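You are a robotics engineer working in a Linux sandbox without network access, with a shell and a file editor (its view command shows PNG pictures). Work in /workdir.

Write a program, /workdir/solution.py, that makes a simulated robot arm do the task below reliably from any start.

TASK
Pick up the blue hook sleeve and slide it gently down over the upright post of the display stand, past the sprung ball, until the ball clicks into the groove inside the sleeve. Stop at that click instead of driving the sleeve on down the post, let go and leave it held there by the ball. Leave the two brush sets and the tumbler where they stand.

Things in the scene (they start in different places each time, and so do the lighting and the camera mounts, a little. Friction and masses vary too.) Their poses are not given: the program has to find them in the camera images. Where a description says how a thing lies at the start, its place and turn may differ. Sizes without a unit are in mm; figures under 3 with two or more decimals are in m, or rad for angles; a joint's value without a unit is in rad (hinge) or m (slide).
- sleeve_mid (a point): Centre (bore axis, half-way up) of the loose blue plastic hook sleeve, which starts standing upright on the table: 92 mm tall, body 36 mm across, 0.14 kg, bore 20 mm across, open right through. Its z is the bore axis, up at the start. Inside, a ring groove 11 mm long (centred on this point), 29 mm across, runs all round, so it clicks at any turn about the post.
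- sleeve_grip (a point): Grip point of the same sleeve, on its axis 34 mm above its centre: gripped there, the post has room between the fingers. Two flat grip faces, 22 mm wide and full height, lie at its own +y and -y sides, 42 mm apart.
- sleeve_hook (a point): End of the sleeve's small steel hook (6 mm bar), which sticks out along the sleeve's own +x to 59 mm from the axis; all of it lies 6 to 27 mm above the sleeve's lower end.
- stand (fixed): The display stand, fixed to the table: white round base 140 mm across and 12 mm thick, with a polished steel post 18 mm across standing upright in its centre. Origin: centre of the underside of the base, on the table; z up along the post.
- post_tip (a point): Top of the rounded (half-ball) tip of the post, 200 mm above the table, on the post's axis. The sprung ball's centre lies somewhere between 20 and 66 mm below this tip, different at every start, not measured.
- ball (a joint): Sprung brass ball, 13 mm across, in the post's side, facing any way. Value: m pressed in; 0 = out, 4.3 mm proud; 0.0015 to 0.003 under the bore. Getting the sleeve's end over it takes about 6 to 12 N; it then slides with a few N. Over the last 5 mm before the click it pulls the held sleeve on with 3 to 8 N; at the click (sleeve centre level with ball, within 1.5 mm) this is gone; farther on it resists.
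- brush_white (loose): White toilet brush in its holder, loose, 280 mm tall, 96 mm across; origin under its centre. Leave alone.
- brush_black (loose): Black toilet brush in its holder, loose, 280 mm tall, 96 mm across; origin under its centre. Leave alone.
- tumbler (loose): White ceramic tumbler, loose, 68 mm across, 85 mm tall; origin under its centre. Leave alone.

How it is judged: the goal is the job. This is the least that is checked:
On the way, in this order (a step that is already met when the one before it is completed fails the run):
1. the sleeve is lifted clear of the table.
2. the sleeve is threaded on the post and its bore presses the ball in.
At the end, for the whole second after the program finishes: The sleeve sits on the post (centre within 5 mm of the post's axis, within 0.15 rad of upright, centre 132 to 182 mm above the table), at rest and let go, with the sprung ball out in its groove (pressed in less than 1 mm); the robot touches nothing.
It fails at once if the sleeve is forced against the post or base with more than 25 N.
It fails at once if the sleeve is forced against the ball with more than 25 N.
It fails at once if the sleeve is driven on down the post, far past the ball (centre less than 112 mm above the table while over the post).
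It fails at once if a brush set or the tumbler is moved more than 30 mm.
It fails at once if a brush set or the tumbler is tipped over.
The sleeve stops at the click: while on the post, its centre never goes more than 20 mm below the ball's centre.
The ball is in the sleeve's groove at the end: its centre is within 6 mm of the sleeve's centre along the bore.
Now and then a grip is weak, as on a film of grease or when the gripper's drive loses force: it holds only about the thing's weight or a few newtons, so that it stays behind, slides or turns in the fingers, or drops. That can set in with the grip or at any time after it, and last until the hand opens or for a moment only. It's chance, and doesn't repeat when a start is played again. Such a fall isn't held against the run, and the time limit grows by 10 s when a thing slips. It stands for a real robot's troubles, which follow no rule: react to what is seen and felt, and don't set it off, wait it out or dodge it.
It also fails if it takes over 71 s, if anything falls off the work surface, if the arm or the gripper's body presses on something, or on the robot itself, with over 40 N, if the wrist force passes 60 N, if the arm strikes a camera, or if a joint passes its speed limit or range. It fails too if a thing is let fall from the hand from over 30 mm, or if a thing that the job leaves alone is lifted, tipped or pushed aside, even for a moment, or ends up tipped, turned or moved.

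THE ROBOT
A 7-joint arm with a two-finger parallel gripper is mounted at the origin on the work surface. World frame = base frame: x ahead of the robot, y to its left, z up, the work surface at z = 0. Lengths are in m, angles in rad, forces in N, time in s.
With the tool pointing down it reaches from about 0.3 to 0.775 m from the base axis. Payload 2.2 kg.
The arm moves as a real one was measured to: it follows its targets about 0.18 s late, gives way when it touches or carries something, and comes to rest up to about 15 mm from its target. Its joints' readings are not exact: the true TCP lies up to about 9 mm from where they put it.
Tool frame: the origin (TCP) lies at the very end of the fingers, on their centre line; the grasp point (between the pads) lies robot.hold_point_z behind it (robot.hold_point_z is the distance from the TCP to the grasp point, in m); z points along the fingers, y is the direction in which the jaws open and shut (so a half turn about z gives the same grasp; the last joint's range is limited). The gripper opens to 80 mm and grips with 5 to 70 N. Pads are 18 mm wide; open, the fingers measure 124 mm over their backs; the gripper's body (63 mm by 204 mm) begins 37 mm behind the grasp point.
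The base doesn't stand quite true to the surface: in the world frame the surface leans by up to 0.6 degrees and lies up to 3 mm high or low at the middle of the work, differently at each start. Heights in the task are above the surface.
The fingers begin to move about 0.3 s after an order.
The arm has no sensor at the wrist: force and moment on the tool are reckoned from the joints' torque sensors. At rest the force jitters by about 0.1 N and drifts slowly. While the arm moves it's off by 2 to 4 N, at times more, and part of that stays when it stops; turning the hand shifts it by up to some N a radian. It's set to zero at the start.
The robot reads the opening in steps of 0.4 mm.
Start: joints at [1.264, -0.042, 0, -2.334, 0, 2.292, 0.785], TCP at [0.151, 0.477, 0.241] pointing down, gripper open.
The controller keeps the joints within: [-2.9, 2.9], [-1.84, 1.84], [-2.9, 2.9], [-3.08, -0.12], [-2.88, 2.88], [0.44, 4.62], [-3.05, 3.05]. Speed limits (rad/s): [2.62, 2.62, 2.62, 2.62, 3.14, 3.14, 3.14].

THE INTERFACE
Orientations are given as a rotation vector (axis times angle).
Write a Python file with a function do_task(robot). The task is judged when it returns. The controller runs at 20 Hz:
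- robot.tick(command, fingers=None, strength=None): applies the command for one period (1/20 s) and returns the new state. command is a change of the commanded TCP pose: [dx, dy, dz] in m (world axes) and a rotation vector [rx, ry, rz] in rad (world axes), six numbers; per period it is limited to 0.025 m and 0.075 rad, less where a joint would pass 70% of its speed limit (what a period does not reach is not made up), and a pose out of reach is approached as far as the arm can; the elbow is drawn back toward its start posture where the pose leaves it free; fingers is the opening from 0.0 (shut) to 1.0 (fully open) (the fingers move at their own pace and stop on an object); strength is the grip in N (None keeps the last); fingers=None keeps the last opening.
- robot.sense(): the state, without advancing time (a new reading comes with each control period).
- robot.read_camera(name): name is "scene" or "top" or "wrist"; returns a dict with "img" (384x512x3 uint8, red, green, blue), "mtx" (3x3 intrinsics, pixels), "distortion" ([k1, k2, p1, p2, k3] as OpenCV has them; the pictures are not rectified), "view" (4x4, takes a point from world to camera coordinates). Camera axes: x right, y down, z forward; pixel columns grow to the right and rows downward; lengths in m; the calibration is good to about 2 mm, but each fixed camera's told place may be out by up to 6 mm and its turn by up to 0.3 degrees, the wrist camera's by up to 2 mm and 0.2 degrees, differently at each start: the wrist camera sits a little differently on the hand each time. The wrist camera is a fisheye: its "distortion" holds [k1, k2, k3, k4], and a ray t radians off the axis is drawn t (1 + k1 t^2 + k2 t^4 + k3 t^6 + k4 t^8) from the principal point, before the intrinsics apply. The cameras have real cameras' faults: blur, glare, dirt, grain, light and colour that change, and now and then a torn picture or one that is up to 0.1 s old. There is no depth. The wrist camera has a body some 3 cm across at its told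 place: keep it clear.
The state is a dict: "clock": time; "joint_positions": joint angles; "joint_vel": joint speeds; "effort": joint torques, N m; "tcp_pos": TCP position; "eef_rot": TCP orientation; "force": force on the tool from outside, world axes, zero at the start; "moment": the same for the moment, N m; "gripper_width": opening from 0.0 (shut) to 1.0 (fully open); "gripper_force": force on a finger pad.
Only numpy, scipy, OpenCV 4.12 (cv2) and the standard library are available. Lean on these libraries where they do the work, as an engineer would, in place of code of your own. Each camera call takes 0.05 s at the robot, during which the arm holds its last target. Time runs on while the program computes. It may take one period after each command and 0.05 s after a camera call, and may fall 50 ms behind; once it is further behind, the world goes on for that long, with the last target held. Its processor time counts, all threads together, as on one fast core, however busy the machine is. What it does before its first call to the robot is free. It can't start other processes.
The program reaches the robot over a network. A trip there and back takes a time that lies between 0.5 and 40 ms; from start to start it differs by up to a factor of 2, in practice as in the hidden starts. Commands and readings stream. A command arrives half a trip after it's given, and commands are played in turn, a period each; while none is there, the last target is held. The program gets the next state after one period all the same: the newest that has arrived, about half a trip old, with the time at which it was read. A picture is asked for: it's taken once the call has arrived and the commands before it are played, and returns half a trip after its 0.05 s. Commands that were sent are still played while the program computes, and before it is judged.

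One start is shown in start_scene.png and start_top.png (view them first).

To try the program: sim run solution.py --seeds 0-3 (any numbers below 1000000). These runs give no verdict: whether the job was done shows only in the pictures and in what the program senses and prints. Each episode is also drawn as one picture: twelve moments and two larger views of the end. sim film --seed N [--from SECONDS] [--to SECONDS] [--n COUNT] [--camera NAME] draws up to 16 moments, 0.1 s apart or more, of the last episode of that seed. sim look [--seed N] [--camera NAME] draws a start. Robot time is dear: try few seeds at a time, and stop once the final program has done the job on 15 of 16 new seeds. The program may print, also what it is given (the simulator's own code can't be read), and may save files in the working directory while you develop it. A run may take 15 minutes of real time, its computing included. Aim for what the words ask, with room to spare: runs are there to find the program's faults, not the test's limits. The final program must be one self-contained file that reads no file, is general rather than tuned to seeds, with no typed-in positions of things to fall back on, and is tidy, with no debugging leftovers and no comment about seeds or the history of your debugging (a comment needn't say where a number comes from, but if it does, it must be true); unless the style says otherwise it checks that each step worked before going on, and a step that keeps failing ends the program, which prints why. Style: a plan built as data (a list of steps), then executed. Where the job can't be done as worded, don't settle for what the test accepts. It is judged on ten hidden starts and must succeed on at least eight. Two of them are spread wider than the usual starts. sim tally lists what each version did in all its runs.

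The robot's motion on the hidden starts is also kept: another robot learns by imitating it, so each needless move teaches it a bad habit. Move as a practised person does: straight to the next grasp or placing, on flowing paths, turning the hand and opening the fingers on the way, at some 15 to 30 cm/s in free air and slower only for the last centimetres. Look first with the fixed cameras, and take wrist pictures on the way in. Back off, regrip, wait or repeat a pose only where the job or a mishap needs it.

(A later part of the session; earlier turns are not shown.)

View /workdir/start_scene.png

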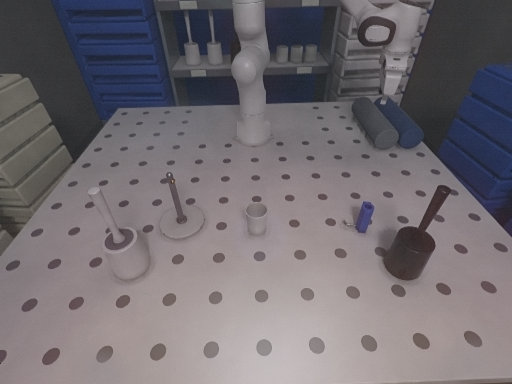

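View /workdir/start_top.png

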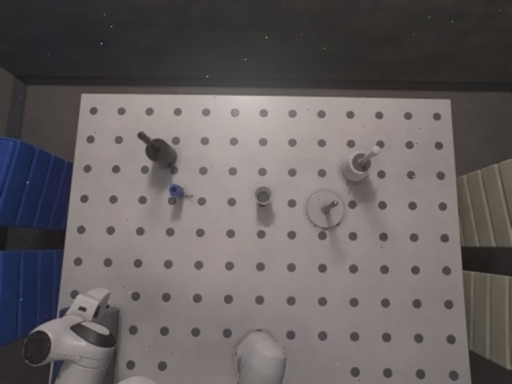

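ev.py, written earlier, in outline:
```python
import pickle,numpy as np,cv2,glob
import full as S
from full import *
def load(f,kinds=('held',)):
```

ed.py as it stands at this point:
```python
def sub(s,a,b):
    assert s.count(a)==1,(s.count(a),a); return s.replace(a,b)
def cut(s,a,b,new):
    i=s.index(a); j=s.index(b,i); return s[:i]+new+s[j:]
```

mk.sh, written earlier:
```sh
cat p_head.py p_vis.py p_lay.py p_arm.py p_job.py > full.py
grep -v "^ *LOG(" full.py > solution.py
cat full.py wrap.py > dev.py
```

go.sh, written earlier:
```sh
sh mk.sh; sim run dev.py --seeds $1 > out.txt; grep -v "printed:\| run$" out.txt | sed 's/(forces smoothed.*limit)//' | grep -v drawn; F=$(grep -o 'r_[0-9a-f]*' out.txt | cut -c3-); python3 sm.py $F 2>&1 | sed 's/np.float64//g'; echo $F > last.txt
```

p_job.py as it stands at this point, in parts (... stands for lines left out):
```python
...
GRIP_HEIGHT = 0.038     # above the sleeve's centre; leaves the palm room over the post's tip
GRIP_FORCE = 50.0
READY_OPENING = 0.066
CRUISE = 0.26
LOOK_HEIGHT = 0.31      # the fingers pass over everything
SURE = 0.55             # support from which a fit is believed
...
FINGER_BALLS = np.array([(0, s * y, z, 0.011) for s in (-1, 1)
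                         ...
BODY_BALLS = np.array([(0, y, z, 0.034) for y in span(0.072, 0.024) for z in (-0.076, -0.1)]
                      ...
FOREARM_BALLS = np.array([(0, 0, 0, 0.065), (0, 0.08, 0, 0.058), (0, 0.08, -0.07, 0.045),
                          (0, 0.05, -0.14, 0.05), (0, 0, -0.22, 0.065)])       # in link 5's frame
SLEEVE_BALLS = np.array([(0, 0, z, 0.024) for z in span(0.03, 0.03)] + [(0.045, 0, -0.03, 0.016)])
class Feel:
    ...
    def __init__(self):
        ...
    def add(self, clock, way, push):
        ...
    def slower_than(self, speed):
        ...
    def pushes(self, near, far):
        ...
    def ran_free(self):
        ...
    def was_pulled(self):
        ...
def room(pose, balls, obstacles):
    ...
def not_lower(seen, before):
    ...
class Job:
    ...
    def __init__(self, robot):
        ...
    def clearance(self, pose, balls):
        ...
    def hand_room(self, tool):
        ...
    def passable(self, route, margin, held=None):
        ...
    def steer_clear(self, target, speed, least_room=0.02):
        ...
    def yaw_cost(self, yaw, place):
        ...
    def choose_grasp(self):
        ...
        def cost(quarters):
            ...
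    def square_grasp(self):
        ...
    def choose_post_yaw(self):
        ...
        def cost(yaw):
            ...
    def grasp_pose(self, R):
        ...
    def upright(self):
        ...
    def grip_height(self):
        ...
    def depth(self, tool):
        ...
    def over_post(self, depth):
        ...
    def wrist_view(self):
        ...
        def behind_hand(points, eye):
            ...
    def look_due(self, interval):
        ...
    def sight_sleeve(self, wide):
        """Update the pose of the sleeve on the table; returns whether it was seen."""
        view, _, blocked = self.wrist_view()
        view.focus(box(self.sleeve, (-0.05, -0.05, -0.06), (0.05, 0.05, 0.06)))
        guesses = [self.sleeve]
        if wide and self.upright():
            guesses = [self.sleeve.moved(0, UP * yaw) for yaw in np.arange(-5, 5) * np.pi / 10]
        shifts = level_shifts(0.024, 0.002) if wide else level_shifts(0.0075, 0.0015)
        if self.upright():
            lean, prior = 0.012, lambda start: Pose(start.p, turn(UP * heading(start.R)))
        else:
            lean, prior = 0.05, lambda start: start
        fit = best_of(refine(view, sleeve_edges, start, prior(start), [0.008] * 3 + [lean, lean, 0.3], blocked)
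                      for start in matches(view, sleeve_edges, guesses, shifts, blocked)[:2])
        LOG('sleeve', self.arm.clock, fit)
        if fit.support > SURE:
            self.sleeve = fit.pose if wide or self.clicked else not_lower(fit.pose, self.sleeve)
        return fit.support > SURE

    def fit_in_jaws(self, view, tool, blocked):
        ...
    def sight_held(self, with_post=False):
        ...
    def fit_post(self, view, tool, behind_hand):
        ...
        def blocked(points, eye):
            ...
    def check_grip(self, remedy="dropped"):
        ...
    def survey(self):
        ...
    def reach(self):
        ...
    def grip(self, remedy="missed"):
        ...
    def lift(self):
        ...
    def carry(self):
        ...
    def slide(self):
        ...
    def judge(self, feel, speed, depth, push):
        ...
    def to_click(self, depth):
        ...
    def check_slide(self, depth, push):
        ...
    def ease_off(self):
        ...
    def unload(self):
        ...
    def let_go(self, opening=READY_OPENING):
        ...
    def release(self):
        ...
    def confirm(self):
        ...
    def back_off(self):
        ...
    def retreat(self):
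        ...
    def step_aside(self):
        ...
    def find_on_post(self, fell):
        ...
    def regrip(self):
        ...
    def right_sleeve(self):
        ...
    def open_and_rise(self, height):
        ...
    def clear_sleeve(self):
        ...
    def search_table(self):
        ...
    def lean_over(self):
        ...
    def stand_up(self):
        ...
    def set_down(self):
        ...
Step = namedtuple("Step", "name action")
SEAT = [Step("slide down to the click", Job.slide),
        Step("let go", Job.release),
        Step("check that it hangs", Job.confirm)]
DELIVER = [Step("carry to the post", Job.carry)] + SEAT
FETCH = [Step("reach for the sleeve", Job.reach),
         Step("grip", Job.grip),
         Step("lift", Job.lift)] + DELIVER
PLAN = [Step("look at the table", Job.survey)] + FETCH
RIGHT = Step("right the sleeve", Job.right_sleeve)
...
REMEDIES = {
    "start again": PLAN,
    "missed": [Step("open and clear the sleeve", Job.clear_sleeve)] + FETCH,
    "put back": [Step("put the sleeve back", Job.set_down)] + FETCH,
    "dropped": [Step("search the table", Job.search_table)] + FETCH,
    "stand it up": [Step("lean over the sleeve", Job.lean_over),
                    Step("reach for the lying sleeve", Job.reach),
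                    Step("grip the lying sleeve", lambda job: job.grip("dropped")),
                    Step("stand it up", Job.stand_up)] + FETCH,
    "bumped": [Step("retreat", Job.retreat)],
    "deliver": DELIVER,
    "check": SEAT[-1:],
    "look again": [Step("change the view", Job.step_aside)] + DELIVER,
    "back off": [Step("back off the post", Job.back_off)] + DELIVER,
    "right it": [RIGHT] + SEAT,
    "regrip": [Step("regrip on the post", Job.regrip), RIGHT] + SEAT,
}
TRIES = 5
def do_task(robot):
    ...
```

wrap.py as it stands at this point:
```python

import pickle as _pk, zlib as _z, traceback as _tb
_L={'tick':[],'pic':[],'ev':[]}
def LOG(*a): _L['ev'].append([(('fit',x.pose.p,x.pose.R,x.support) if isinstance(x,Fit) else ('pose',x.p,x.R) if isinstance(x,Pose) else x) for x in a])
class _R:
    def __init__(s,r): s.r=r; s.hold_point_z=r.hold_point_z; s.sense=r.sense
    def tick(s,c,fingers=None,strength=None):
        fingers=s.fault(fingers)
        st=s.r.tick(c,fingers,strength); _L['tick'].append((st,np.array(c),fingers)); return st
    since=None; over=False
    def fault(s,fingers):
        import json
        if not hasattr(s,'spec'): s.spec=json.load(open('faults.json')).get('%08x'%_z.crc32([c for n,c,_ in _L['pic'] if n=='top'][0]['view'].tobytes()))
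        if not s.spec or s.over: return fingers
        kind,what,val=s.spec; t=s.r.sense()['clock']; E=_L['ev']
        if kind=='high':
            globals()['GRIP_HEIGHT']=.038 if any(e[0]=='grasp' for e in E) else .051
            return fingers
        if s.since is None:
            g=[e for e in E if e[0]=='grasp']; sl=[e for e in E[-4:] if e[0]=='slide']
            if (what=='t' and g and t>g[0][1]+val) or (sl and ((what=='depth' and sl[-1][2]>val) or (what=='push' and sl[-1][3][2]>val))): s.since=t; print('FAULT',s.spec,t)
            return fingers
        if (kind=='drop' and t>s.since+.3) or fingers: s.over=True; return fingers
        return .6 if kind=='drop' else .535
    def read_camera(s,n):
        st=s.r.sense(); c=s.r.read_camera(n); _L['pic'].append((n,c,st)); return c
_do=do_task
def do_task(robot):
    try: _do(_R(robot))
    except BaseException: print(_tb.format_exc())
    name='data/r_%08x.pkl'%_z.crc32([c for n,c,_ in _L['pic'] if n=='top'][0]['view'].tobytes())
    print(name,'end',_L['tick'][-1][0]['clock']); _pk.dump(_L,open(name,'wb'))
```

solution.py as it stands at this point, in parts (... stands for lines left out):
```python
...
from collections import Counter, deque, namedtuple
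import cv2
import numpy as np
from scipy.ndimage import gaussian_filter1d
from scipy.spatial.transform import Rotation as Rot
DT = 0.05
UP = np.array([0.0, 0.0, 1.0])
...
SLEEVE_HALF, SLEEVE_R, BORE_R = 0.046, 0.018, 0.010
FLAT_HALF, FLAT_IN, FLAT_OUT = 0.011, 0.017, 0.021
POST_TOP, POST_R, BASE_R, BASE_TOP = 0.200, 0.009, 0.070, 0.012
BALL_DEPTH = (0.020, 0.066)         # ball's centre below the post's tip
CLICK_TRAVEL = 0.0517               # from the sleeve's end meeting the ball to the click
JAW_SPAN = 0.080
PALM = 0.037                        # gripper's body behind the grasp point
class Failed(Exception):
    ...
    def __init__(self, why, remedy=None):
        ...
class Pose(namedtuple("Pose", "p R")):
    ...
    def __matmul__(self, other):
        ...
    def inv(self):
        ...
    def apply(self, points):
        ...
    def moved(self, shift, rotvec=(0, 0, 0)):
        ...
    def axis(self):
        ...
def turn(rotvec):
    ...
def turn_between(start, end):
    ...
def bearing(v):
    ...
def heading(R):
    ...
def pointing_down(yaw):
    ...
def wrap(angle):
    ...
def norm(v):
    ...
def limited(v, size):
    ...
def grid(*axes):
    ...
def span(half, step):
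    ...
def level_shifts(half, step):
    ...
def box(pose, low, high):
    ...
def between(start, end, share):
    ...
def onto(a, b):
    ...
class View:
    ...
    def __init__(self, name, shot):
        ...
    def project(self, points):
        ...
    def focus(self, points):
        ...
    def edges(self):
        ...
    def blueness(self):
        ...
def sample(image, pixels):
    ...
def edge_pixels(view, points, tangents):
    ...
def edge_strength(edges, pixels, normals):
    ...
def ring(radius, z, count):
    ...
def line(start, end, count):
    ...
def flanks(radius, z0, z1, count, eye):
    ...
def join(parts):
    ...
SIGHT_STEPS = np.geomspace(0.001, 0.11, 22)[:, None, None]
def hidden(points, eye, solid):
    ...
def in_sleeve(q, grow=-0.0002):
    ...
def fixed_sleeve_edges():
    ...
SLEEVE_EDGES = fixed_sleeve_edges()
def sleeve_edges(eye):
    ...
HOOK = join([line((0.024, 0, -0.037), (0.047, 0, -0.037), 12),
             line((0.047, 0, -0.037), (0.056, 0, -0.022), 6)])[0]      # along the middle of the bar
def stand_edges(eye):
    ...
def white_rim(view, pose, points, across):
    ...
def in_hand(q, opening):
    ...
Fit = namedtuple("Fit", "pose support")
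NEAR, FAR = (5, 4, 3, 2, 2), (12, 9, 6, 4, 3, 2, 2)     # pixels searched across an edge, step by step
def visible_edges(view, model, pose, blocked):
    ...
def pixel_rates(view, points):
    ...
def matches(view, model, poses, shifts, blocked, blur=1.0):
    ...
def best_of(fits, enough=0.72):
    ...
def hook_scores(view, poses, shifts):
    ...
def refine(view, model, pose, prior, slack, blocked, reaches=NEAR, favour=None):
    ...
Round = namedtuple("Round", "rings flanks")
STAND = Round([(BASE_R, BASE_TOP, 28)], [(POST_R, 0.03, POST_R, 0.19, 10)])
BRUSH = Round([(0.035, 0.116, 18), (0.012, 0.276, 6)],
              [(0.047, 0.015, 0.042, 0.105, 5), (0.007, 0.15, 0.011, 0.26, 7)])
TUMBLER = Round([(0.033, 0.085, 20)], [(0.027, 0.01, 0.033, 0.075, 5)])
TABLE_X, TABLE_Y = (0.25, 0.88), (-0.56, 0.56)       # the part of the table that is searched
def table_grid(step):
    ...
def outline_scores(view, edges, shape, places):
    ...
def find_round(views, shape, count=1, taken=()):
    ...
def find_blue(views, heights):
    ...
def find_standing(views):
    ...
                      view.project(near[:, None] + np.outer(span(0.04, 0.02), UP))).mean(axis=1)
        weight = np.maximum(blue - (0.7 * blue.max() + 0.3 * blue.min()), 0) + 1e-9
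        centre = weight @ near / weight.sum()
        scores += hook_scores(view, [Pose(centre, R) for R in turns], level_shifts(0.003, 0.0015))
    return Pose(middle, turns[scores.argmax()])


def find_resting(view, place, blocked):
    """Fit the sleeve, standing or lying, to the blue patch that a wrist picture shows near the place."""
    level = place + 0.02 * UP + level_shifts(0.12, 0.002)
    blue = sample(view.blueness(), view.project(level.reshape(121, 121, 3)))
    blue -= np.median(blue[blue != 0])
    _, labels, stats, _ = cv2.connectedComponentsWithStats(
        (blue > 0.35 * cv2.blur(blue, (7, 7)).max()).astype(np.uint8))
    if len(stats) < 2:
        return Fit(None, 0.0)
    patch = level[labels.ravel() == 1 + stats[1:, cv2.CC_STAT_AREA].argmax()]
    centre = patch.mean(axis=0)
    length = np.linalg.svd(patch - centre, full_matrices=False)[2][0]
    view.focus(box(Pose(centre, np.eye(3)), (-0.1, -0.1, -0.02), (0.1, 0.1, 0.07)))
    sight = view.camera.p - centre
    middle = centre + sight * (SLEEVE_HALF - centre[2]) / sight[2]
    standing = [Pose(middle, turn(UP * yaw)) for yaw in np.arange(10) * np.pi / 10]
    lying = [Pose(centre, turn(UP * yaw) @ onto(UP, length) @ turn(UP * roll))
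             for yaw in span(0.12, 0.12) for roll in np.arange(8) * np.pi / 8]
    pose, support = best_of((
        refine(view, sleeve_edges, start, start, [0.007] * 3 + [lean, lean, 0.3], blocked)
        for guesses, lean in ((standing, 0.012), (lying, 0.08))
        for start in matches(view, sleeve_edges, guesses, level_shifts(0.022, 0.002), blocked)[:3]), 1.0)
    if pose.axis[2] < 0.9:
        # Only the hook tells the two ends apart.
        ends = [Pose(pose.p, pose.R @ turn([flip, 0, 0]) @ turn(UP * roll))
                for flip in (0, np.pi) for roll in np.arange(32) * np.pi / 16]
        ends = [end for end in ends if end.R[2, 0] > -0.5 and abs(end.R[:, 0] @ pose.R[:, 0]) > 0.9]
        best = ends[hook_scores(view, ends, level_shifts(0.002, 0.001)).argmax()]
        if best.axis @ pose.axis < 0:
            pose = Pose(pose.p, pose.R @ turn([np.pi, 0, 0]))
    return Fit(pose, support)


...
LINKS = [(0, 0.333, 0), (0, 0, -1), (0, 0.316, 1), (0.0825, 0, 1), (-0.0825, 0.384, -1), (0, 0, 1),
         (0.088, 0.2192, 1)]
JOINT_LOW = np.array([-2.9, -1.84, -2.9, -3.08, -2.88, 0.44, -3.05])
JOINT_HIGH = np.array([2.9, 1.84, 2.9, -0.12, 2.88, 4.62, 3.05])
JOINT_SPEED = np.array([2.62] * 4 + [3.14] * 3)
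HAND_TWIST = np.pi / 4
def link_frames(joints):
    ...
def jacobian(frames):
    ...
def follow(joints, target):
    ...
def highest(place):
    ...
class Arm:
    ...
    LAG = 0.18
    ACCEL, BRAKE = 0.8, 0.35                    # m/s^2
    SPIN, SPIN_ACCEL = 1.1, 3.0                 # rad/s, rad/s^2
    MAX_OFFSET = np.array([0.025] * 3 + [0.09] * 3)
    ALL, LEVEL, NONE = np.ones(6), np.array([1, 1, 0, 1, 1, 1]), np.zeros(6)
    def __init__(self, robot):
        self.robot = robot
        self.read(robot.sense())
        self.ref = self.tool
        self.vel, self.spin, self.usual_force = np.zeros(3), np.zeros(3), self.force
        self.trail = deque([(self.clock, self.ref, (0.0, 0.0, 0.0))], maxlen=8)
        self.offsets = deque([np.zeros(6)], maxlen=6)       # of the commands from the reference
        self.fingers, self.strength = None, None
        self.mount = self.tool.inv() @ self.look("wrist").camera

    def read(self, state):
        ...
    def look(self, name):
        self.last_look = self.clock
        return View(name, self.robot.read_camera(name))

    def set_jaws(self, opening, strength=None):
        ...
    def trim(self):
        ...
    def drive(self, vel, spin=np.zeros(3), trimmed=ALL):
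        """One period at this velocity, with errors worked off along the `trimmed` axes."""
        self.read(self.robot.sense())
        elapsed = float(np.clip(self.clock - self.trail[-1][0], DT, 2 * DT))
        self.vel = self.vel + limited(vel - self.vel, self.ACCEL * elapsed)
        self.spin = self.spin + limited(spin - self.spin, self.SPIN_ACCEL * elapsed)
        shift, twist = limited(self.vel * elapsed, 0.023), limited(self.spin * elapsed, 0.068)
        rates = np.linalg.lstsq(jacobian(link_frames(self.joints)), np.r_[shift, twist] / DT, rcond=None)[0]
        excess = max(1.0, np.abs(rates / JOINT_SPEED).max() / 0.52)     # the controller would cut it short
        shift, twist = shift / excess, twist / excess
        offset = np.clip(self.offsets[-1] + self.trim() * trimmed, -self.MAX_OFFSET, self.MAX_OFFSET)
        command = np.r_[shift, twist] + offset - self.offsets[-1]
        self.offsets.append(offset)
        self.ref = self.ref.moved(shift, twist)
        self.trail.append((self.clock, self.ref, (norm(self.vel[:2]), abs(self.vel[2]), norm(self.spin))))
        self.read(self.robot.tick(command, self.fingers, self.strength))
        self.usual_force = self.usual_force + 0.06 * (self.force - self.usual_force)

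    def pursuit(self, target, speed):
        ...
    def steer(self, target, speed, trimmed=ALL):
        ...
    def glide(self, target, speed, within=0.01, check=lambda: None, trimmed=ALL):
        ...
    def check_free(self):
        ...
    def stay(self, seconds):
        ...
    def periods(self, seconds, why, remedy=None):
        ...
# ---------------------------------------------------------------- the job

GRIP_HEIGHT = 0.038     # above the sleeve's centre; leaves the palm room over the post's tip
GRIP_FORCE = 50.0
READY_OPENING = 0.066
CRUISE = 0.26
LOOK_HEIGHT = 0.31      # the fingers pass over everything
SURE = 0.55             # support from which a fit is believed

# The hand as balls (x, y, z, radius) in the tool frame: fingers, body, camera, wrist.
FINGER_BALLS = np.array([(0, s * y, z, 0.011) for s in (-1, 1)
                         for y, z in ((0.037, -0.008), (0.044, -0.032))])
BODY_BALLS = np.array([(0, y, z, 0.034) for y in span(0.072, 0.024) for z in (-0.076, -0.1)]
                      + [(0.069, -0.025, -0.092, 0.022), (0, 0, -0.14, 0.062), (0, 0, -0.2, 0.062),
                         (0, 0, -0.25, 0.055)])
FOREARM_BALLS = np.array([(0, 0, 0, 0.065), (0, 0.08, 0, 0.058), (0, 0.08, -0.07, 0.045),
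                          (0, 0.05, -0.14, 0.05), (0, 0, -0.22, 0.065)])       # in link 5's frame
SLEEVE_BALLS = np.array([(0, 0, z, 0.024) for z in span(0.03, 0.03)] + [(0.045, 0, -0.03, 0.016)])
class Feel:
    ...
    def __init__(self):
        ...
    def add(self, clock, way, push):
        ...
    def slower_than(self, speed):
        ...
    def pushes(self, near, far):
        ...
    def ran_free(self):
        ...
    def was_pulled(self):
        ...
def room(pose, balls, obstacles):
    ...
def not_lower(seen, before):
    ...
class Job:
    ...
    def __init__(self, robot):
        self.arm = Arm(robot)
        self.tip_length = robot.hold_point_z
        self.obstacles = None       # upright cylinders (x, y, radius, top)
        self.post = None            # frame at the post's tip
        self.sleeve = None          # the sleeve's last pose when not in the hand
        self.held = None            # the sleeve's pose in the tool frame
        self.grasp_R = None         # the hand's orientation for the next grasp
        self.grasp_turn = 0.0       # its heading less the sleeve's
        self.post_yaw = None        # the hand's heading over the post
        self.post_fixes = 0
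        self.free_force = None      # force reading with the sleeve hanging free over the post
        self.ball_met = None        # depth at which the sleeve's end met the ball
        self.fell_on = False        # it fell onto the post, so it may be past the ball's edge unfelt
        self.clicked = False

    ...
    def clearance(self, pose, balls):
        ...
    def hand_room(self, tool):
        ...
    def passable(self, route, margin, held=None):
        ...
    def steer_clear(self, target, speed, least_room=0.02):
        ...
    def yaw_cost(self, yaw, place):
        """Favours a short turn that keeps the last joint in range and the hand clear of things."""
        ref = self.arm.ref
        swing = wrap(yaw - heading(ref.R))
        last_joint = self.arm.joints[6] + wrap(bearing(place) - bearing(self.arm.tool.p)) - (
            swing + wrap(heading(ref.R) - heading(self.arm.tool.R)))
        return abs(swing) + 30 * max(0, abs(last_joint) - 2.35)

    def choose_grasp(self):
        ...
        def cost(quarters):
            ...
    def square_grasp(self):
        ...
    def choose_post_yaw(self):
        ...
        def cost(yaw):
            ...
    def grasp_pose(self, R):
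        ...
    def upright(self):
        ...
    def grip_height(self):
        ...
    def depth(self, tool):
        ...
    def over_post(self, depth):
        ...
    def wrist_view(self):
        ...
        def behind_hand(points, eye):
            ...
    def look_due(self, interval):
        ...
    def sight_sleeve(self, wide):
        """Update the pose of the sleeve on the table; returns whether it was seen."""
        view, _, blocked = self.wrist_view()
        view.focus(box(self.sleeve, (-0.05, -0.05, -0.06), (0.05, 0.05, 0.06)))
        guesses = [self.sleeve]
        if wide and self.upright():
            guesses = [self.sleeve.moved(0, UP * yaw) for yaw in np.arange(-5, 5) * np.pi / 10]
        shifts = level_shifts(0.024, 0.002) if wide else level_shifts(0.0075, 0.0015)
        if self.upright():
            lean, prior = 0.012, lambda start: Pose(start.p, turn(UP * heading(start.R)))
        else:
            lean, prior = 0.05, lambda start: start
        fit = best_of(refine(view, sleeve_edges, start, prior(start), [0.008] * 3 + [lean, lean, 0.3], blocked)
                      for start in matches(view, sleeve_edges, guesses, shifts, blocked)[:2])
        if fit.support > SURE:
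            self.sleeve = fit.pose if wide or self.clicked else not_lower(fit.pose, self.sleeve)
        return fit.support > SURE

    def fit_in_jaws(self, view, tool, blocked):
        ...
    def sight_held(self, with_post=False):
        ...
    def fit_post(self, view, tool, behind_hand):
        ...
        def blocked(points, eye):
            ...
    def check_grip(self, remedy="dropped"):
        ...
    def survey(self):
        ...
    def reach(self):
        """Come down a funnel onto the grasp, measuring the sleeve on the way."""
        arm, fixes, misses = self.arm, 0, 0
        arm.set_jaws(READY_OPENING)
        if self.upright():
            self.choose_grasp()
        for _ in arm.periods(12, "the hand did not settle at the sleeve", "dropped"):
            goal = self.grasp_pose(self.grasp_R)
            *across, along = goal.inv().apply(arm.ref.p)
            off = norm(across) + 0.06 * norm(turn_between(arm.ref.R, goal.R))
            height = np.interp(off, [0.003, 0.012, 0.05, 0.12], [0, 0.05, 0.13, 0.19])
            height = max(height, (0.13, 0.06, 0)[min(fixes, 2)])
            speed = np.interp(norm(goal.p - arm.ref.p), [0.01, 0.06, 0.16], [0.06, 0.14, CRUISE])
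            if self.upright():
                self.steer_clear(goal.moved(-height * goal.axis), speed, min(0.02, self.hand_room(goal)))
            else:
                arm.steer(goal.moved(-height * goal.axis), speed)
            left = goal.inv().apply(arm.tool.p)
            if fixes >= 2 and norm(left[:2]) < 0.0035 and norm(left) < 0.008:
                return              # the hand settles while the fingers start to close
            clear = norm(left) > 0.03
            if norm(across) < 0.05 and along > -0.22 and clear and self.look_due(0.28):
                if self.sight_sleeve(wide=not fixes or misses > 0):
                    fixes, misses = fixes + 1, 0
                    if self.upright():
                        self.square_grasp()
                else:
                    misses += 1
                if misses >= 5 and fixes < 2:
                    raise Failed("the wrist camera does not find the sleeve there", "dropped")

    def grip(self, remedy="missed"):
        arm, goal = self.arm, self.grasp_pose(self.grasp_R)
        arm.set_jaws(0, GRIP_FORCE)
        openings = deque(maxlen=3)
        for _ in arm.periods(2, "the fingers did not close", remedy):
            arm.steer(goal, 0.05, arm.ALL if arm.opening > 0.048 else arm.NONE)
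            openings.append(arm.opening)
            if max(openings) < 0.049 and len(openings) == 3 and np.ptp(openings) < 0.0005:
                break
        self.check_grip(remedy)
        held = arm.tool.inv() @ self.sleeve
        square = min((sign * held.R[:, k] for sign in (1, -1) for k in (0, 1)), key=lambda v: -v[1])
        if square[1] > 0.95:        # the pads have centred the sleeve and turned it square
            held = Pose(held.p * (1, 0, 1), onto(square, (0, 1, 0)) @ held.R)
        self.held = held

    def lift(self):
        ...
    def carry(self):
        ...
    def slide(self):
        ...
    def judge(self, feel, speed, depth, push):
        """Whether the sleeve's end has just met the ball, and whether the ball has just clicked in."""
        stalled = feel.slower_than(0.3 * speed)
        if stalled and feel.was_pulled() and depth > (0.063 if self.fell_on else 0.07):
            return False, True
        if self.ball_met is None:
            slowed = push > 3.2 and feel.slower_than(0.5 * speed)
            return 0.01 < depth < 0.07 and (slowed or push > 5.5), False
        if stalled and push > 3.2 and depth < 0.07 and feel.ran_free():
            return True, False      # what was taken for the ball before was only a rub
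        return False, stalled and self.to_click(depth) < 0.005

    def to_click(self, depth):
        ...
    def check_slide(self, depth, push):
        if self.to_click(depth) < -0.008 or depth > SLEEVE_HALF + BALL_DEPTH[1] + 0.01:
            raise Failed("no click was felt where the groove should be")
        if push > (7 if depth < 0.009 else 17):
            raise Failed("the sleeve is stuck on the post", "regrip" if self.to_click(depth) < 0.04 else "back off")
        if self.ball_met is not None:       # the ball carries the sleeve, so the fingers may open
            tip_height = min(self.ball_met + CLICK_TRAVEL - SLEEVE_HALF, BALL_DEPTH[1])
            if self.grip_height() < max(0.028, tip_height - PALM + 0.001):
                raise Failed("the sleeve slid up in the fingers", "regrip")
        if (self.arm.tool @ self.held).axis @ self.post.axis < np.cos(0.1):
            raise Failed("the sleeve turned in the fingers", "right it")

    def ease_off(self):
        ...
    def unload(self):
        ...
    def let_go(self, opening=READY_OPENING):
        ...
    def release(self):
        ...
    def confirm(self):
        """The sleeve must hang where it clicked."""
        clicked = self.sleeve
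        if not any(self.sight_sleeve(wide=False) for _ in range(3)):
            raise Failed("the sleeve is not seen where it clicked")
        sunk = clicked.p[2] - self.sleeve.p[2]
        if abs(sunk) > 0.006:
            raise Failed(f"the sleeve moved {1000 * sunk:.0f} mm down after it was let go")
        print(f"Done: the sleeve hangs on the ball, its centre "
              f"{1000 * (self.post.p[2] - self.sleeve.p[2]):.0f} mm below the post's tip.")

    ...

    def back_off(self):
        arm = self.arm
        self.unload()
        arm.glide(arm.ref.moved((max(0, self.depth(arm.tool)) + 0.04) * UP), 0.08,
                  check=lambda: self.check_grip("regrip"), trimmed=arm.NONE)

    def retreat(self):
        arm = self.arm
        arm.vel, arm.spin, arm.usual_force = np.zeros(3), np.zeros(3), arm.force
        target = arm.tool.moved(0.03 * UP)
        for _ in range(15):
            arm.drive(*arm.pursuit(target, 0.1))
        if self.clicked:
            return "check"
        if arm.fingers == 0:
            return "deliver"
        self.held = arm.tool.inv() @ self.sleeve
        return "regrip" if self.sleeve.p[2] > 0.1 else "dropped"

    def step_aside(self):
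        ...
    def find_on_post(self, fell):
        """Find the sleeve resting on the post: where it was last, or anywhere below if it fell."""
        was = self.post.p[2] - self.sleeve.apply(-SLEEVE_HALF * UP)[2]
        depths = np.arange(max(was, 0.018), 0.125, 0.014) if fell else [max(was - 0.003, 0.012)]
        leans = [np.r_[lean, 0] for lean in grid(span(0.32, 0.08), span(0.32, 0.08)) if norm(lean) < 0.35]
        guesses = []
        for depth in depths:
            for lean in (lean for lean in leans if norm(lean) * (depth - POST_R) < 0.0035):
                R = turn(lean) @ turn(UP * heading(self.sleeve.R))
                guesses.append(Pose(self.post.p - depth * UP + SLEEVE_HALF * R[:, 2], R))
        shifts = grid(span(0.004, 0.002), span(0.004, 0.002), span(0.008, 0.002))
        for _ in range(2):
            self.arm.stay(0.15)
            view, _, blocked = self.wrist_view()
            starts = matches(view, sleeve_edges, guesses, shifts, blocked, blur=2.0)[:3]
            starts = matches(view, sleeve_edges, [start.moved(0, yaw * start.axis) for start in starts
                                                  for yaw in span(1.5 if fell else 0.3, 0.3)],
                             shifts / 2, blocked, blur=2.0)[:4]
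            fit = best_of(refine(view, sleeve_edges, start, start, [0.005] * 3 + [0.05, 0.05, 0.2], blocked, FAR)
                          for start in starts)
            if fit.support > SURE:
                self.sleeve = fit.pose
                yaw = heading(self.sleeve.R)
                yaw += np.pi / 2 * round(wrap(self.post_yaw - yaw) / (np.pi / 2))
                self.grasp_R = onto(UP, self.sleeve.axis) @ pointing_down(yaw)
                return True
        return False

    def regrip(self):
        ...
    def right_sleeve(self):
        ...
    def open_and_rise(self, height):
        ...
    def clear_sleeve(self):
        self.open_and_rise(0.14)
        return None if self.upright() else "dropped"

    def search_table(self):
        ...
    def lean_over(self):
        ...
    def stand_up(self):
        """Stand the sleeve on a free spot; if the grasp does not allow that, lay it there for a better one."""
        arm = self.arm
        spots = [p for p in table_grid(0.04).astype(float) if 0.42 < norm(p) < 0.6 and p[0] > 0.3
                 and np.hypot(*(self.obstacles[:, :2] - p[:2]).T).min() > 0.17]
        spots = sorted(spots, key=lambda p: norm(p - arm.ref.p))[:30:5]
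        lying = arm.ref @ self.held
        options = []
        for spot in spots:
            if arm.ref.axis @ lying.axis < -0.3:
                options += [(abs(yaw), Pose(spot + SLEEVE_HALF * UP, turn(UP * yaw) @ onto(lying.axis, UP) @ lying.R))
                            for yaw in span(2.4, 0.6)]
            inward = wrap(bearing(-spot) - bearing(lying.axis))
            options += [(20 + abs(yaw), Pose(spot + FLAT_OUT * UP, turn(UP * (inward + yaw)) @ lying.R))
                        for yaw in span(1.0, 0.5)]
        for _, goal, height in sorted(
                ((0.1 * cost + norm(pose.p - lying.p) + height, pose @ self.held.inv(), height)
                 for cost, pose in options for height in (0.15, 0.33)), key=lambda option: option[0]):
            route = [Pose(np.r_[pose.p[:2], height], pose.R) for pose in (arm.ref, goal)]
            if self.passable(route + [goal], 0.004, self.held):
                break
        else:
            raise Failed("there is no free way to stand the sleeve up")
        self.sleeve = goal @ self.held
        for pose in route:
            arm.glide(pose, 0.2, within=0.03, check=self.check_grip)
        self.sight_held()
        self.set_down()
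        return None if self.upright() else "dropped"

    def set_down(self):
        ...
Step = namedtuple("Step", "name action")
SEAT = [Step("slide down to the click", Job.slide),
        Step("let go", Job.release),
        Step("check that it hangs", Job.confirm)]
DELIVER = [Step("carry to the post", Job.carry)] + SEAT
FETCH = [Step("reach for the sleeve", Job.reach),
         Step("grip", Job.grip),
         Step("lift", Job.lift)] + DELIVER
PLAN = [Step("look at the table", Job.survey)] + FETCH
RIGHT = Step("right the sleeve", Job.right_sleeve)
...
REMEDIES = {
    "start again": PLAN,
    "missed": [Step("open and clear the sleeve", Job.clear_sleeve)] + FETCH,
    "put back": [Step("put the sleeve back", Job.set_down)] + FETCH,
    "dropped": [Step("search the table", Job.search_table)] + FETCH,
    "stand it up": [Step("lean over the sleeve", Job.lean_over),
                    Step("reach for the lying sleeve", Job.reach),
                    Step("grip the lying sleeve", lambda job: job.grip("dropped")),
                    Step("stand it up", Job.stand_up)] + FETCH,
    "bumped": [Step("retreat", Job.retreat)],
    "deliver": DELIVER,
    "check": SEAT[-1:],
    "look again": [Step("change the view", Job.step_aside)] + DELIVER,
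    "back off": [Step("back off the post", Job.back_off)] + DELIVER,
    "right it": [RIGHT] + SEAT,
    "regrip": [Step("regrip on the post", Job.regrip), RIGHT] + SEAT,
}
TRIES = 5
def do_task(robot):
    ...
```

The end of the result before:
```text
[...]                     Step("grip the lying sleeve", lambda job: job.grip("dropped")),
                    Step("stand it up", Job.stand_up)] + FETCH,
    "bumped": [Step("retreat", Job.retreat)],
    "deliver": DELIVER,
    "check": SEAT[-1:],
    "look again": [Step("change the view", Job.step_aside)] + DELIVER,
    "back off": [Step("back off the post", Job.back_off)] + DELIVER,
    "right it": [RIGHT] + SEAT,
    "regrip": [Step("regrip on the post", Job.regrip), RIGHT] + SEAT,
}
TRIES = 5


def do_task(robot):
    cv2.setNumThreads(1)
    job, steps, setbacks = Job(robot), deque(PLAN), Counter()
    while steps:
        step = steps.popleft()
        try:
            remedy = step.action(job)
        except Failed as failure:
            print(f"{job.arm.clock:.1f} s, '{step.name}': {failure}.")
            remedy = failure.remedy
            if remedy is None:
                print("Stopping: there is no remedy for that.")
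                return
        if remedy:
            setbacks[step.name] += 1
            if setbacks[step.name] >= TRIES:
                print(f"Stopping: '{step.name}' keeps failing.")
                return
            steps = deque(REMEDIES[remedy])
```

```bash
cd /workdir; cat > t9.py <<'E'
from ev import *
rng=np.random.default_rng(0)
for f in ('d51c450b','2350e331','59f50d63','732176de'):
    o=[]
    for t,v,tool,bl,P in load('data/r_%s.pkl'%f,('found','sleeve')):
        if P.axis[2]>.5: continue
        for k in (-.06,-.03,0,.03,.06):
            g=Pose(np.r_[(P.p+k*P.axis)[:2],.046],np.eye(3)); gs=[g.moved(0,UP*y) for y in np.arange(-5,5)*np.pi/10]
            o.append(best_of(refine(v,sleeve_edges,s,s,[.008]*3+[.012,.012,.3],bl) for s in matches(v,sleeve_edges,gs,level_shifts(.024,.002),bl)[:2]).support)
    print(f,np.sort(o)[-5:])
a={k:[] for k in('sleeve','held','post')}
for f in glob.glob('data/r_*.pkl'):
    E=pickle.load(open(f,'rb'))['ev']
    for k in a: a[k].append(np.median([e[2][3] for e in E if e[0]==k]))
for k in a: print(k,np.sort(a[k]).round(2))
E
python3 t9.py
```

```text
d51c450b [0.514 0.536 0.54  0.583 0.595]
2350e331 [0.478 0.5   0.5   0.524 0.533]
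59f50d63 [0.455 0.474 0.483 0.49  0.509]
732176de [0.442 0.453 0.465 0.484 0.516]
sleeve [0.69 0.7  0.71 0.74 0.74 0.75 0.75 0.79 0.8  0.8  0.81 0.81 0.81 0.81 0.81 0.84 0.84]
held [0.72 0.73 0.74 0.75 0.75 0.75 0.75 0.75 0.76 0.77 0.77 0.77 0.78 0.81 0.82 0.83 0.84]
post [0.86 0.86 0.87 0.88 0.88 0.88 0.89 0.9  0.91 0.92 0.93 0.93 0.94 0.94 0.95 0.95 0.97]
```

```bash
cd /workdir; cat > t9.py <<'E'
from ev import *
def bore(view,pose):
    points,tangents=ring(BORE_R,SLEEVE_HALF,24); pixels,normals=edge_pixels(view,pose.apply(points),tangents@pose.R.T)
    return edge_strength(view.edges(),pixels[None],normals[None]).mean()
tr=[];fa=[]
for f in glob.glob('data/r_*.pkl'):
    for t,v,tool,bl,P in load(f,('found','sleeve')):
        if P.axis[2]>.5: tr.append(bore(v,P)); continue
        for k in (-.06,-.03,0,.03,.06):
            g=Pose(np.r_[(P.p+k*P.axis)[:2],.046],np.eye(3)); gs=[g.moved(0,UP*y) for y in np.arange(-5,5)*np.pi/10]
            ft=best_of(refine(v,sleeve_edges,s,s,[.008]*3+[.012,.012,.3],bl) for s in matches(v,sleeve_edges,gs,level_shifts(.024,.002),bl)[:2]); fa.append(bore(v,ft.pose))
print(len(tr),np.sort(tr)[:15],np.median(tr)); print(len(fa),np.sort(fa)[-12:])
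E
python3 t9.py
```

```text
139 [-0.021  0.303  0.486  0.491  0.533  0.534  0.542  0.557  0.561  0.58   0.586  0.613  0.621  0.624  0.625] 0.8098912608537049
115 [0.365 0.383 0.385 0.403 0.416 0.503 0.511 0.511 0.53  0.53  0.549 0.683]
```

```bash
cd /workdir; python3 - <<'E'
from ed import *
s=open('p_job.py').read()
s=sub(s,"SURE = 0.55             # support from which a fit is believed","LIKELY, SURE = 0.55, 0.63       # support from which a fit is used, and from which it is trusted")
i=s.index("# The hand as balls"); s=s[:i]+s[i:].replace("SURE","LIKELY")
s=sub(s,"returns whether it was seen.","returns the fit's support.").replace("the sleeve on the table; returns","the sleeve when it is not held; returns")
s=cut(s,"        if self.upright():\n            lean, prior","        LOG('sleeve'","""        lean = 0.012 if self.upright() else 0.05

        def fit_from(start):
            prior = Pose(start.p, turn(UP * heading(start.R))) if self.upright() else start
            return refine(view, sleeve_edges, start, prior, [0.008] * 3 + [lean, lean, 0.3], blocked)
        fit = best_of(map(fit_from, matches(view, sleeve_edges, guesses, shifts, blocked)[:2]))
""")
s=sub(s,"        return fit.support > LIKELY\n","        return fit.support\n")
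s=sub(s,"arm, fixes, misses = self.arm, 0, 0","arm, fixes, misses, support = self.arm, 0, 0, 0.0")
s=sub(s,"                if self.sight_sleeve(wide=not fixes or misses > 0):\n","                support = self.sight_sleeve(wide=support < SURE)\n                if support > LIKELY:\n")
s=sub(s,"any(self.sight_sleeve(wide=False) for","any(self.sight_sleeve(wide=False) > LIKELY for")
s=sub(s,"""        self.open_and_rise(0.14)
        return None if self.upright() else "dropped"
""",'''        """Open above the place where the sleeve was left, and see whether it has toppled."""
        self.open_and_rise(0.14)
        view, _, blocked = self.wrist_view()
        fit = find_resting(view, self.sleeve.p * (1, 1, 0), blocked)
        LOG('found', self.arm.clock, fit)
        if not self.upright() or (fit.support > SURE and fit.pose.axis[2] < 0.9):
            return "dropped"
''')
s=sub(s,"""        stalled = feel.slower_than(0.3 * speed)
        if stalled and feel.was_pulled() and depth""","""        stalled, pulled = feel.slower_than(0.3 * speed), feel.was_pulled()
        if stalled and pulled and depth""")
s=sub(s,"stalled and self.to_click(depth) < 0.005","stalled and self.to_click(depth) < (0.006 if pulled else 0.003)")
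s=sub(s,"keeps the last joint in range and the hand clear of things.","keeps the last joint in range.")
s=sub(s,'''            raise Failed("the sleeve is stuck on the post", "regrip" if self.to_click(depth) < 0.04 else "back off")''','''            past_ball = self.to_click(depth) < 0.04
            raise Failed("the sleeve is stuck on the post", "regrip" if past_ball else "back off")''')
s=sub(s,"""            fit = best_of(refine(view, sleeve_edges, start, start, [0.005] * 3 + [0.05, 0.05, 0.2], blocked, FAR)
                          for start in starts)""","""            slack = [0.005] * 3 + [0.05, 0.05, 0.2]
            fit = best_of(refine(view, sleeve_edges, start, start, slack, blocked, FAR) for start in starts)""")
s=sub(s,"Stand the sleeve on a free spot; if the grasp does not allow that, lay it there for a better one.","Stand the sleeve on a free spot or, if this grasp cannot, lay it there for a better one.")
s=sub(s,"""                options += [(abs(yaw), Pose(spot + SLEEVE_HALF * UP, turn(UP * yaw) @ onto(lying.axis, UP) @ lying.R))""","""                options += [(abs(yaw), Pose(spot + SLEEVE_HALF * UP, turn(UP * yaw) @ righted))""")
s=sub(s,"        options = []\n","        righted, options = onto(lying.axis, UP) @ lying.R, []\n")
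s=sub(s,"    def retreat(self):\n",'    def retreat(self):\n        """Rise off whatever was touched; returns where to take up the job again."""\n')
s=sub(s,"square = min((sign * held.R[:, k] for sign in (1, -1) for k in (0, 1)), key=lambda v: -v[1])","square = max((sign * held.R[:, k] for sign in (1, -1) for k in (0, 1)), key=lambda v: v[1])")
s=sub(s,"        self.post_fixes = 0\n","        self.post_fixes = 0         # wrist pictures in a row that agree about the post\n")
open('p_job.py','w').write(s)
s=open('p_arm.py').read()
s=sub(s,"     # the controller would cut it short","     # keep under the controller's cut-off")
s=sub(s,"        self.mount =","        self.last_look = self.clock\n        self.mount =")
open('p_arm.py','w').write(s)
s=open('p_lay.py').read()
s=sub(s,"    blue -= np.median(blue[blue != 0])\n","    if not blue.any():\n        return Fit(None, 0.0)\n    blue = np.where(blue != 0, blue - np.median(blue[blue != 0]), 0).astype(np.float32)\n")
s=sub(s,"    centre = patch.mean(axis=0)\n","    if len(patch) < 30:\n        return Fit(None, 0.0)\n    centre = patch.mean(axis=0)\n")
s=sub(s,"        best = ends[hook_scores(view, ends, level_shifts(0.002, 0.001)).argmax()]\n        if best.axis @ pose.axis < 0:","        if ends and ends[hook_scores(view, ends, level_shifts(0.002, 0.001)).argmax()].axis @ pose.axis < 0:")
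s=s.replace("def find_resting","# ---------------------------------------------------------------- a sleeve that has fallen\n\ndef find_resting")
open('p_lay.py','w').write(s)
E
sed -i "s/def LOG(\*a): _L/def LOG(*a):\n    if any(isinstance(x,Fit) and x.pose is None for x in a): return\n    _L/" wrap.py
sh mk.sh; awk 'length>110' solution.py; sed -n '1,/^# -* the arm/p' solution.py | sed -n '1,40p;375,520p'; for n in $(grep -oP '^\s*def \K\w+|^[A-Z_]+(?= =)' solution.py); do [ $(grep -cw $n solution.py) -lt 2 ] && echo unused $n; done
echo '{"2760a3a1":["slip","push",2.0],"96c241e0":["slip","depth",0.012],"4c4f4e89":["drop","t",0.12]}' > faults.json; sh go.sh 5,6,7
```

```text
"""Pick up the hook sleeve and slide it down the stand's post until the ball clicks in.

The fixed cameras give the layout. The wrist camera measures the sleeve and the post against
the hand, by fitting their edges. The click is felt in the vertical force.
"""
from collections import Counter, deque, namedtuple

import cv2
import numpy as np
from scipy.ndimage import gaussian_filter1d
from scipy.spatial.transform import Rotation as Rot

DT = 0.05
UP = np.array([0.0, 0.0, 1.0])

# Sizes, m.
SLEEVE_HALF, SLEEVE_R, BORE_R = 0.046, 0.018, 0.010
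FLAT_HALF, FLAT_IN, FLAT_OUT = 0.011, 0.017, 0.021
POST_TOP, POST_R, BASE_R, BASE_TOP = 0.200, 0.009, 0.070, 0.012
BALL_DEPTH = (0.020, 0.066)         # ball's centre below the post's tip
CLICK_TRAVEL = 0.0517               # from the sleeve's end meeting the ball to the click
JAW_SPAN = 0.080
PALM = 0.037                        # gripper's body behind the grasp point


class Failed(Exception):
    """A step did not work. `remedy` names an entry of REMEDIES; without one the program ends."""

    def __init__(self, why, remedy=None):
        super().__init__(why)
        self.remedy = remedy


# ---------------------------------------------------------------- geometry

class Pose(namedtuple("Pose", "p R")):
    """A rigid frame: origin p and rotation matrix R."""

    def __matmul__(self, other):
        return Pose(self.p + self.R @ other.p, self.R @ other.R)
        profile = edge_strength(view.edges(), across, normals[:, None])
        sharp = np.maximum(profile, 0) / (1.05 - profile)
        if favour is not None:
            sharp *= favour(view, pose, points, across)
        peak = 1 + (sharp * np.exp(-0.5 * (offsets / reach) ** 2))[:, 1:-1].argmax(axis=1)
        rows = np.arange(len(points))
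        low, top, high = (sharp[rows, peak + k] for k in (-1, 0, 1))
        gap = offsets[peak] + 0.5 * np.clip(
            0.5 * (high - low) / np.maximum(2 * top - low - high, 1e-6), -1, 1)
        clear = np.clip((profile[rows, peak] - 0.1) / 0.4, 0, 1)
        pull = np.einsum("nk,nkj->nj", normals, pixel_rates(view, points))
        J = np.c_[pull, np.cross(points - pose.p, pull)]
        off_prior = np.r_[prior.p - pose.p, turn_between(pose.R, prior.R)]
        step = np.zeros(6)
        for _ in range(4):
            weight = clear / (1 + ((gap - J @ step) / (0.3 * reach)) ** 2)
            step = np.linalg.solve(J.T * weight @ J + stiffness,
                                   J.T @ (weight * gap) + stiffness @ off_prior)
        pose = pose.moved(step[:3], step[3:])
        support = float(np.mean((np.abs(gap - J @ step) < 1.2) & (clear > 0.25)))
    return Fit(pose, support)


# ---------------------------------------------------------------- the layout, from the fixed cameras

# Round things, as rings (radius, z, points) and flanks (radius, z, radius, z, points).
Round = namedtuple("Round", "rings flanks")
STAND = Round([(BASE_R, BASE_TOP, 28)], [(POST_R, 0.03, POST_R, 0.19, 10)])
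BRUSH = Round([(0.035, 0.116, 18), (0.012, 0.276, 6)],
              [(0.047, 0.015, 0.042, 0.105, 5), (0.007, 0.15, 0.011, 0.26, 7)])
TUMBLER = Round([(0.033, 0.085, 20)], [(0.027, 0.01, 0.033, 0.075, 5)])
TABLE_X, TABLE_Y = (0.25, 0.88), (-0.56, 0.56)       # the part of the table that is searched


def table_grid(step):
    return grid(np.arange(*TABLE_X, step), np.arange(*TABLE_Y, step), [0.0]).astype(np.float32)


def outline_scores(view, edges, shape, places):
    """How well the picture shows a round thing standing at each of the places."""
    away = places[:, :2] - view.camera.p[:2]
    side = np.c_[-away[:, 1], away[:, 0], np.zeros(len(away))]
    side = (side / (np.linalg.norm(side, axis=1, keepdims=True) + 1e-9)).astype(np.float32)
    points, tangents = join([ring(*r) for r in shape.rings] + [
        (np.outer(np.linspace(z0, z1, n), UP), np.tile(UP, (n, 1)))
        for _, z0, _, z1, n in shape.flanks for _ in (-1, 1)])
    widths = np.concatenate([np.zeros(n) for _, _, n in shape.rings] + [
        s * np.linspace(r0, r1, n) for r0, _, r1, _, n in shape.flanks for s in (-1, 1)])
    points, tangents, widths = (a.astype(np.float32) for a in (points, tangents, widths))
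    points = places[:, None] + points + widths[:, None] * side[:, None]
    return edge_strength(edges, *edge_pixels(view, points, tangents)).mean(axis=1)


def find_round(views, shape, count=1, taken=()):
    """Places of `count` round things, away from the places already taken."""
    places = table_grid(0.012)
    rough = sum(outline_scores(v, cv2.GaussianBlur(v.edges(), (0, 0), 1.5), shape, places)
                for v in views)
    for other in taken:
        rough[np.linalg.norm(places - other, axis=1) < 0.07] = -np.inf
    offsets = level_shifts(0.016, 0.002).astype(np.float32)
    candidates = []
    for _ in range(5 * count):
        centre = places[rough.argmax()]
        rough[np.linalg.norm(places - centre, axis=1) < 0.03] = -np.inf
        fine = [outline_scores(v, v.edges(), shape, centre + offsets).reshape(17, 17) for v in views]
        # The two cameras may disagree by some millimetres.
        both = sum(0.75 * cv2.dilate(f, np.ones((5, 5), np.uint8)) + 0.25 * f for f in fine) / len(fine)
        candidates.append((both.max(), (centre + offsets[both.argmax()]).astype(float)))
    found = []
    for score, place in sorted(candidates, key=lambda c: -c[0]):
        if score > 0.2 and all(norm(place - other) > 0.1 for other in found):
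            found.append(place)
    return found[:count]


def find_blue(views, heights):
    """The place over which a small blue thing shows at these heights, or None.

    One camera is enough if the other's view is blocked, but their agreement counts for more.
    """
    places = table_grid(0.006)
    column = places[:, None] + np.outer(heights, UP).astype(np.float32)
    scores = []
    for view in views:
        blue = view.blueness()
        spot = cv2.blur(blue, (5, 5)) - cv2.blur(blue, (25, 25))
        scores.append(np.maximum(sample(spot, view.project(column)).mean(axis=1), 0))
    total = np.sqrt(scores[0] * scores[1]) + 0.5 * (scores[0] + scores[1])
    return places[total.argmax()].astype(float) if total.max() > 0.06 else None


def find_standing(views):
    """A first guess of the upright sleeve's pose, turned as its hook shows; or None."""
    place = find_blue(views, [0.015, 0.046, 0.08])
    if place is None:
        return None
    middle = place + SLEEVE_HALF * UP
    near = middle + level_shifts(0.02, 0.002)
    turns = [turn(UP * yaw) for yaw in np.arange(36) * np.pi / 18]
    scores = np.zeros(len(turns))
    for view in views:
        blue = sample(cv2.blur(view.blueness(), (7, 7)),
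                      view.project(near[:, None] + np.outer(span(0.04, 0.02), UP))).mean(axis=1)
        weight = np.maximum(blue - (0.7 * blue.max() + 0.3 * blue.min()), 0) + 1e-9
        centre = weight @ near / weight.sum()
        scores += hook_scores(view, [Pose(centre, R) for R in turns], level_shifts(0.003, 0.0015))
    return Pose(middle, turns[scores.argmax()])


# ---------------------------------------------------------------- a sleeve that has fallen

def find_resting(view, place, blocked):
    """Fit the sleeve, standing or lying, to the blue patch that a wrist picture shows near the place."""
    level = place + 0.02 * UP + level_shifts(0.12, 0.002)
    blue = sample(view.blueness(), view.project(level.reshape(121, 121, 3)))
    if not blue.any():
        return Fit(None, 0.0)
    blue = np.where(blue != 0, blue - np.median(blue[blue != 0]), 0).astype(np.float32)
    _, labels, stats, _ = cv2.connectedComponentsWithStats(
        (blue > 0.35 * cv2.blur(blue, (7, 7)).max()).astype(np.uint8))
    if len(stats) < 2:
        return Fit(None, 0.0)
    patch = level[labels.ravel() == 1 + stats[1:, cv2.CC_STAT_AREA].argmax()]
    if len(patch) < 30:
        return Fit(None, 0.0)
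    centre = patch.mean(axis=0)
    length = np.linalg.svd(patch - centre, full_matrices=False)[2][0]
    view.focus(box(Pose(centre, np.eye(3)), (-0.1, -0.1, -0.02), (0.1, 0.1, 0.07)))
    sight = view.camera.p - centre
    middle = centre + sight * (SLEEVE_HALF - centre[2]) / sight[2]
    standing = [Pose(middle, turn(UP * yaw)) for yaw in np.arange(10) * np.pi / 10]
    lying = [Pose(centre, turn(UP * yaw) @ onto(UP, length) @ turn(UP * roll))
             for yaw in span(0.12, 0.12) for roll in np.arange(8) * np.pi / 8]
    pose, support = best_of((
        refine(view, sleeve_edges, start, start, [0.007] * 3 + [lean, lean, 0.3], blocked)
        for guesses, lean in ((standing, 0.012), (lying, 0.08))
        for start in matches(view, sleeve_edges, guesses, level_shifts(0.022, 0.002), blocked)[:3]), 1.0)
    if pose.axis[2] < 0.9:
        # Only the hook tells the two ends apart.
        ends = [Pose(pose.p, pose.R @ turn([flip, 0, 0]) @ turn(UP * roll))
                for flip in (0, np.pi) for roll in np.arange(32) * np.pi / 16]
        ends = [end for end in ends if end.R[2, 0] > -0.5 and abs(end.R[:, 0] @ pose.R[:, 0]) > 0.9]
        if ends and ends[hook_scores(view, ends, level_shifts(0.002, 0.001)).argmax()].axis @ pose.axis < 0:
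            pose = Pose(pose.p, pose.R @ turn([np.pi, 0, 0]))
    return Fit(pose, support)
unused __matmul__
unused do_task
seed 5: ran (16.34 s, 0.08 s of it while the program computed)
  peaks : {'wrist_N': 9.86, 'joint_speed': 0.51}
    FAULT ['slip', 'depth', 0.012] 10.3083
    Click, 52 mm after meeting the ball.
    Done: the sleeve hangs on the ball, its centre 55 mm below the post's tip.
    data/r_96c241e0.pkl end 14.9917
seed 6: ran (20.15 s, 0.1 s of it while the program computed)
  peaks : {'wrist_N': 6.8, 'joint_speed': 0.46}
    FAULT ['slip', 'push', 2.0] 10.4083
    11.0 s, 'slide down to the click': the sleeve slid up in the fingers.
    Click, 51 mm after meeting the ball.
    Done: the sleeve hangs on the ball, its centre 25 mm below the post's tip.
    data/r_2760a3a1.pkl end 18.8
seed 7: ran (22.07 s, 0.14 s of it while the program computed)
  peaks : {'wrist_N': 7.96, 'joint_speed': 0.49}
    FAULT ['drop', 't', 0.12] 4.2167
    5.1 s, 'carry to the post': the sleeve slipped out of the fingers.
    Click, 51 mm after meeting the ball.
    Done: the sleeve hangs on the ball, its centre 52 mm below the post's tip.
    data/r_4c4f4e89.pkl end 20.7167
96c241e0 t grasp 4.6 slide 8.9 | held [-0.9  1.  29.5] z 28.8..49.5 | minsup 0.72 0.69 0.62 | pre 2.9 max 9.7 ball [(48.1)] travel/push [(51.6, -0.7)]
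2760a3a1 t grasp 5.2 slide 8.8 | held [-0.3  0.9 28.4] z 17.7..29.5 | minsup 0.74 0.67 0.76 | pre 1.1 max 8.8 ball [(19.3)] travel/push [(50.7, 2.7)]
4c4f4e89 t grasp 4.1 slide 14.0 | held [ 0.6  0.4 28.2] z 27.9..29.0 | minsup 0.72 0.75 0.88 | pre 1.3 max 8.5 ball [(46.1)] travel/push [(51.3, 1.5)]
```

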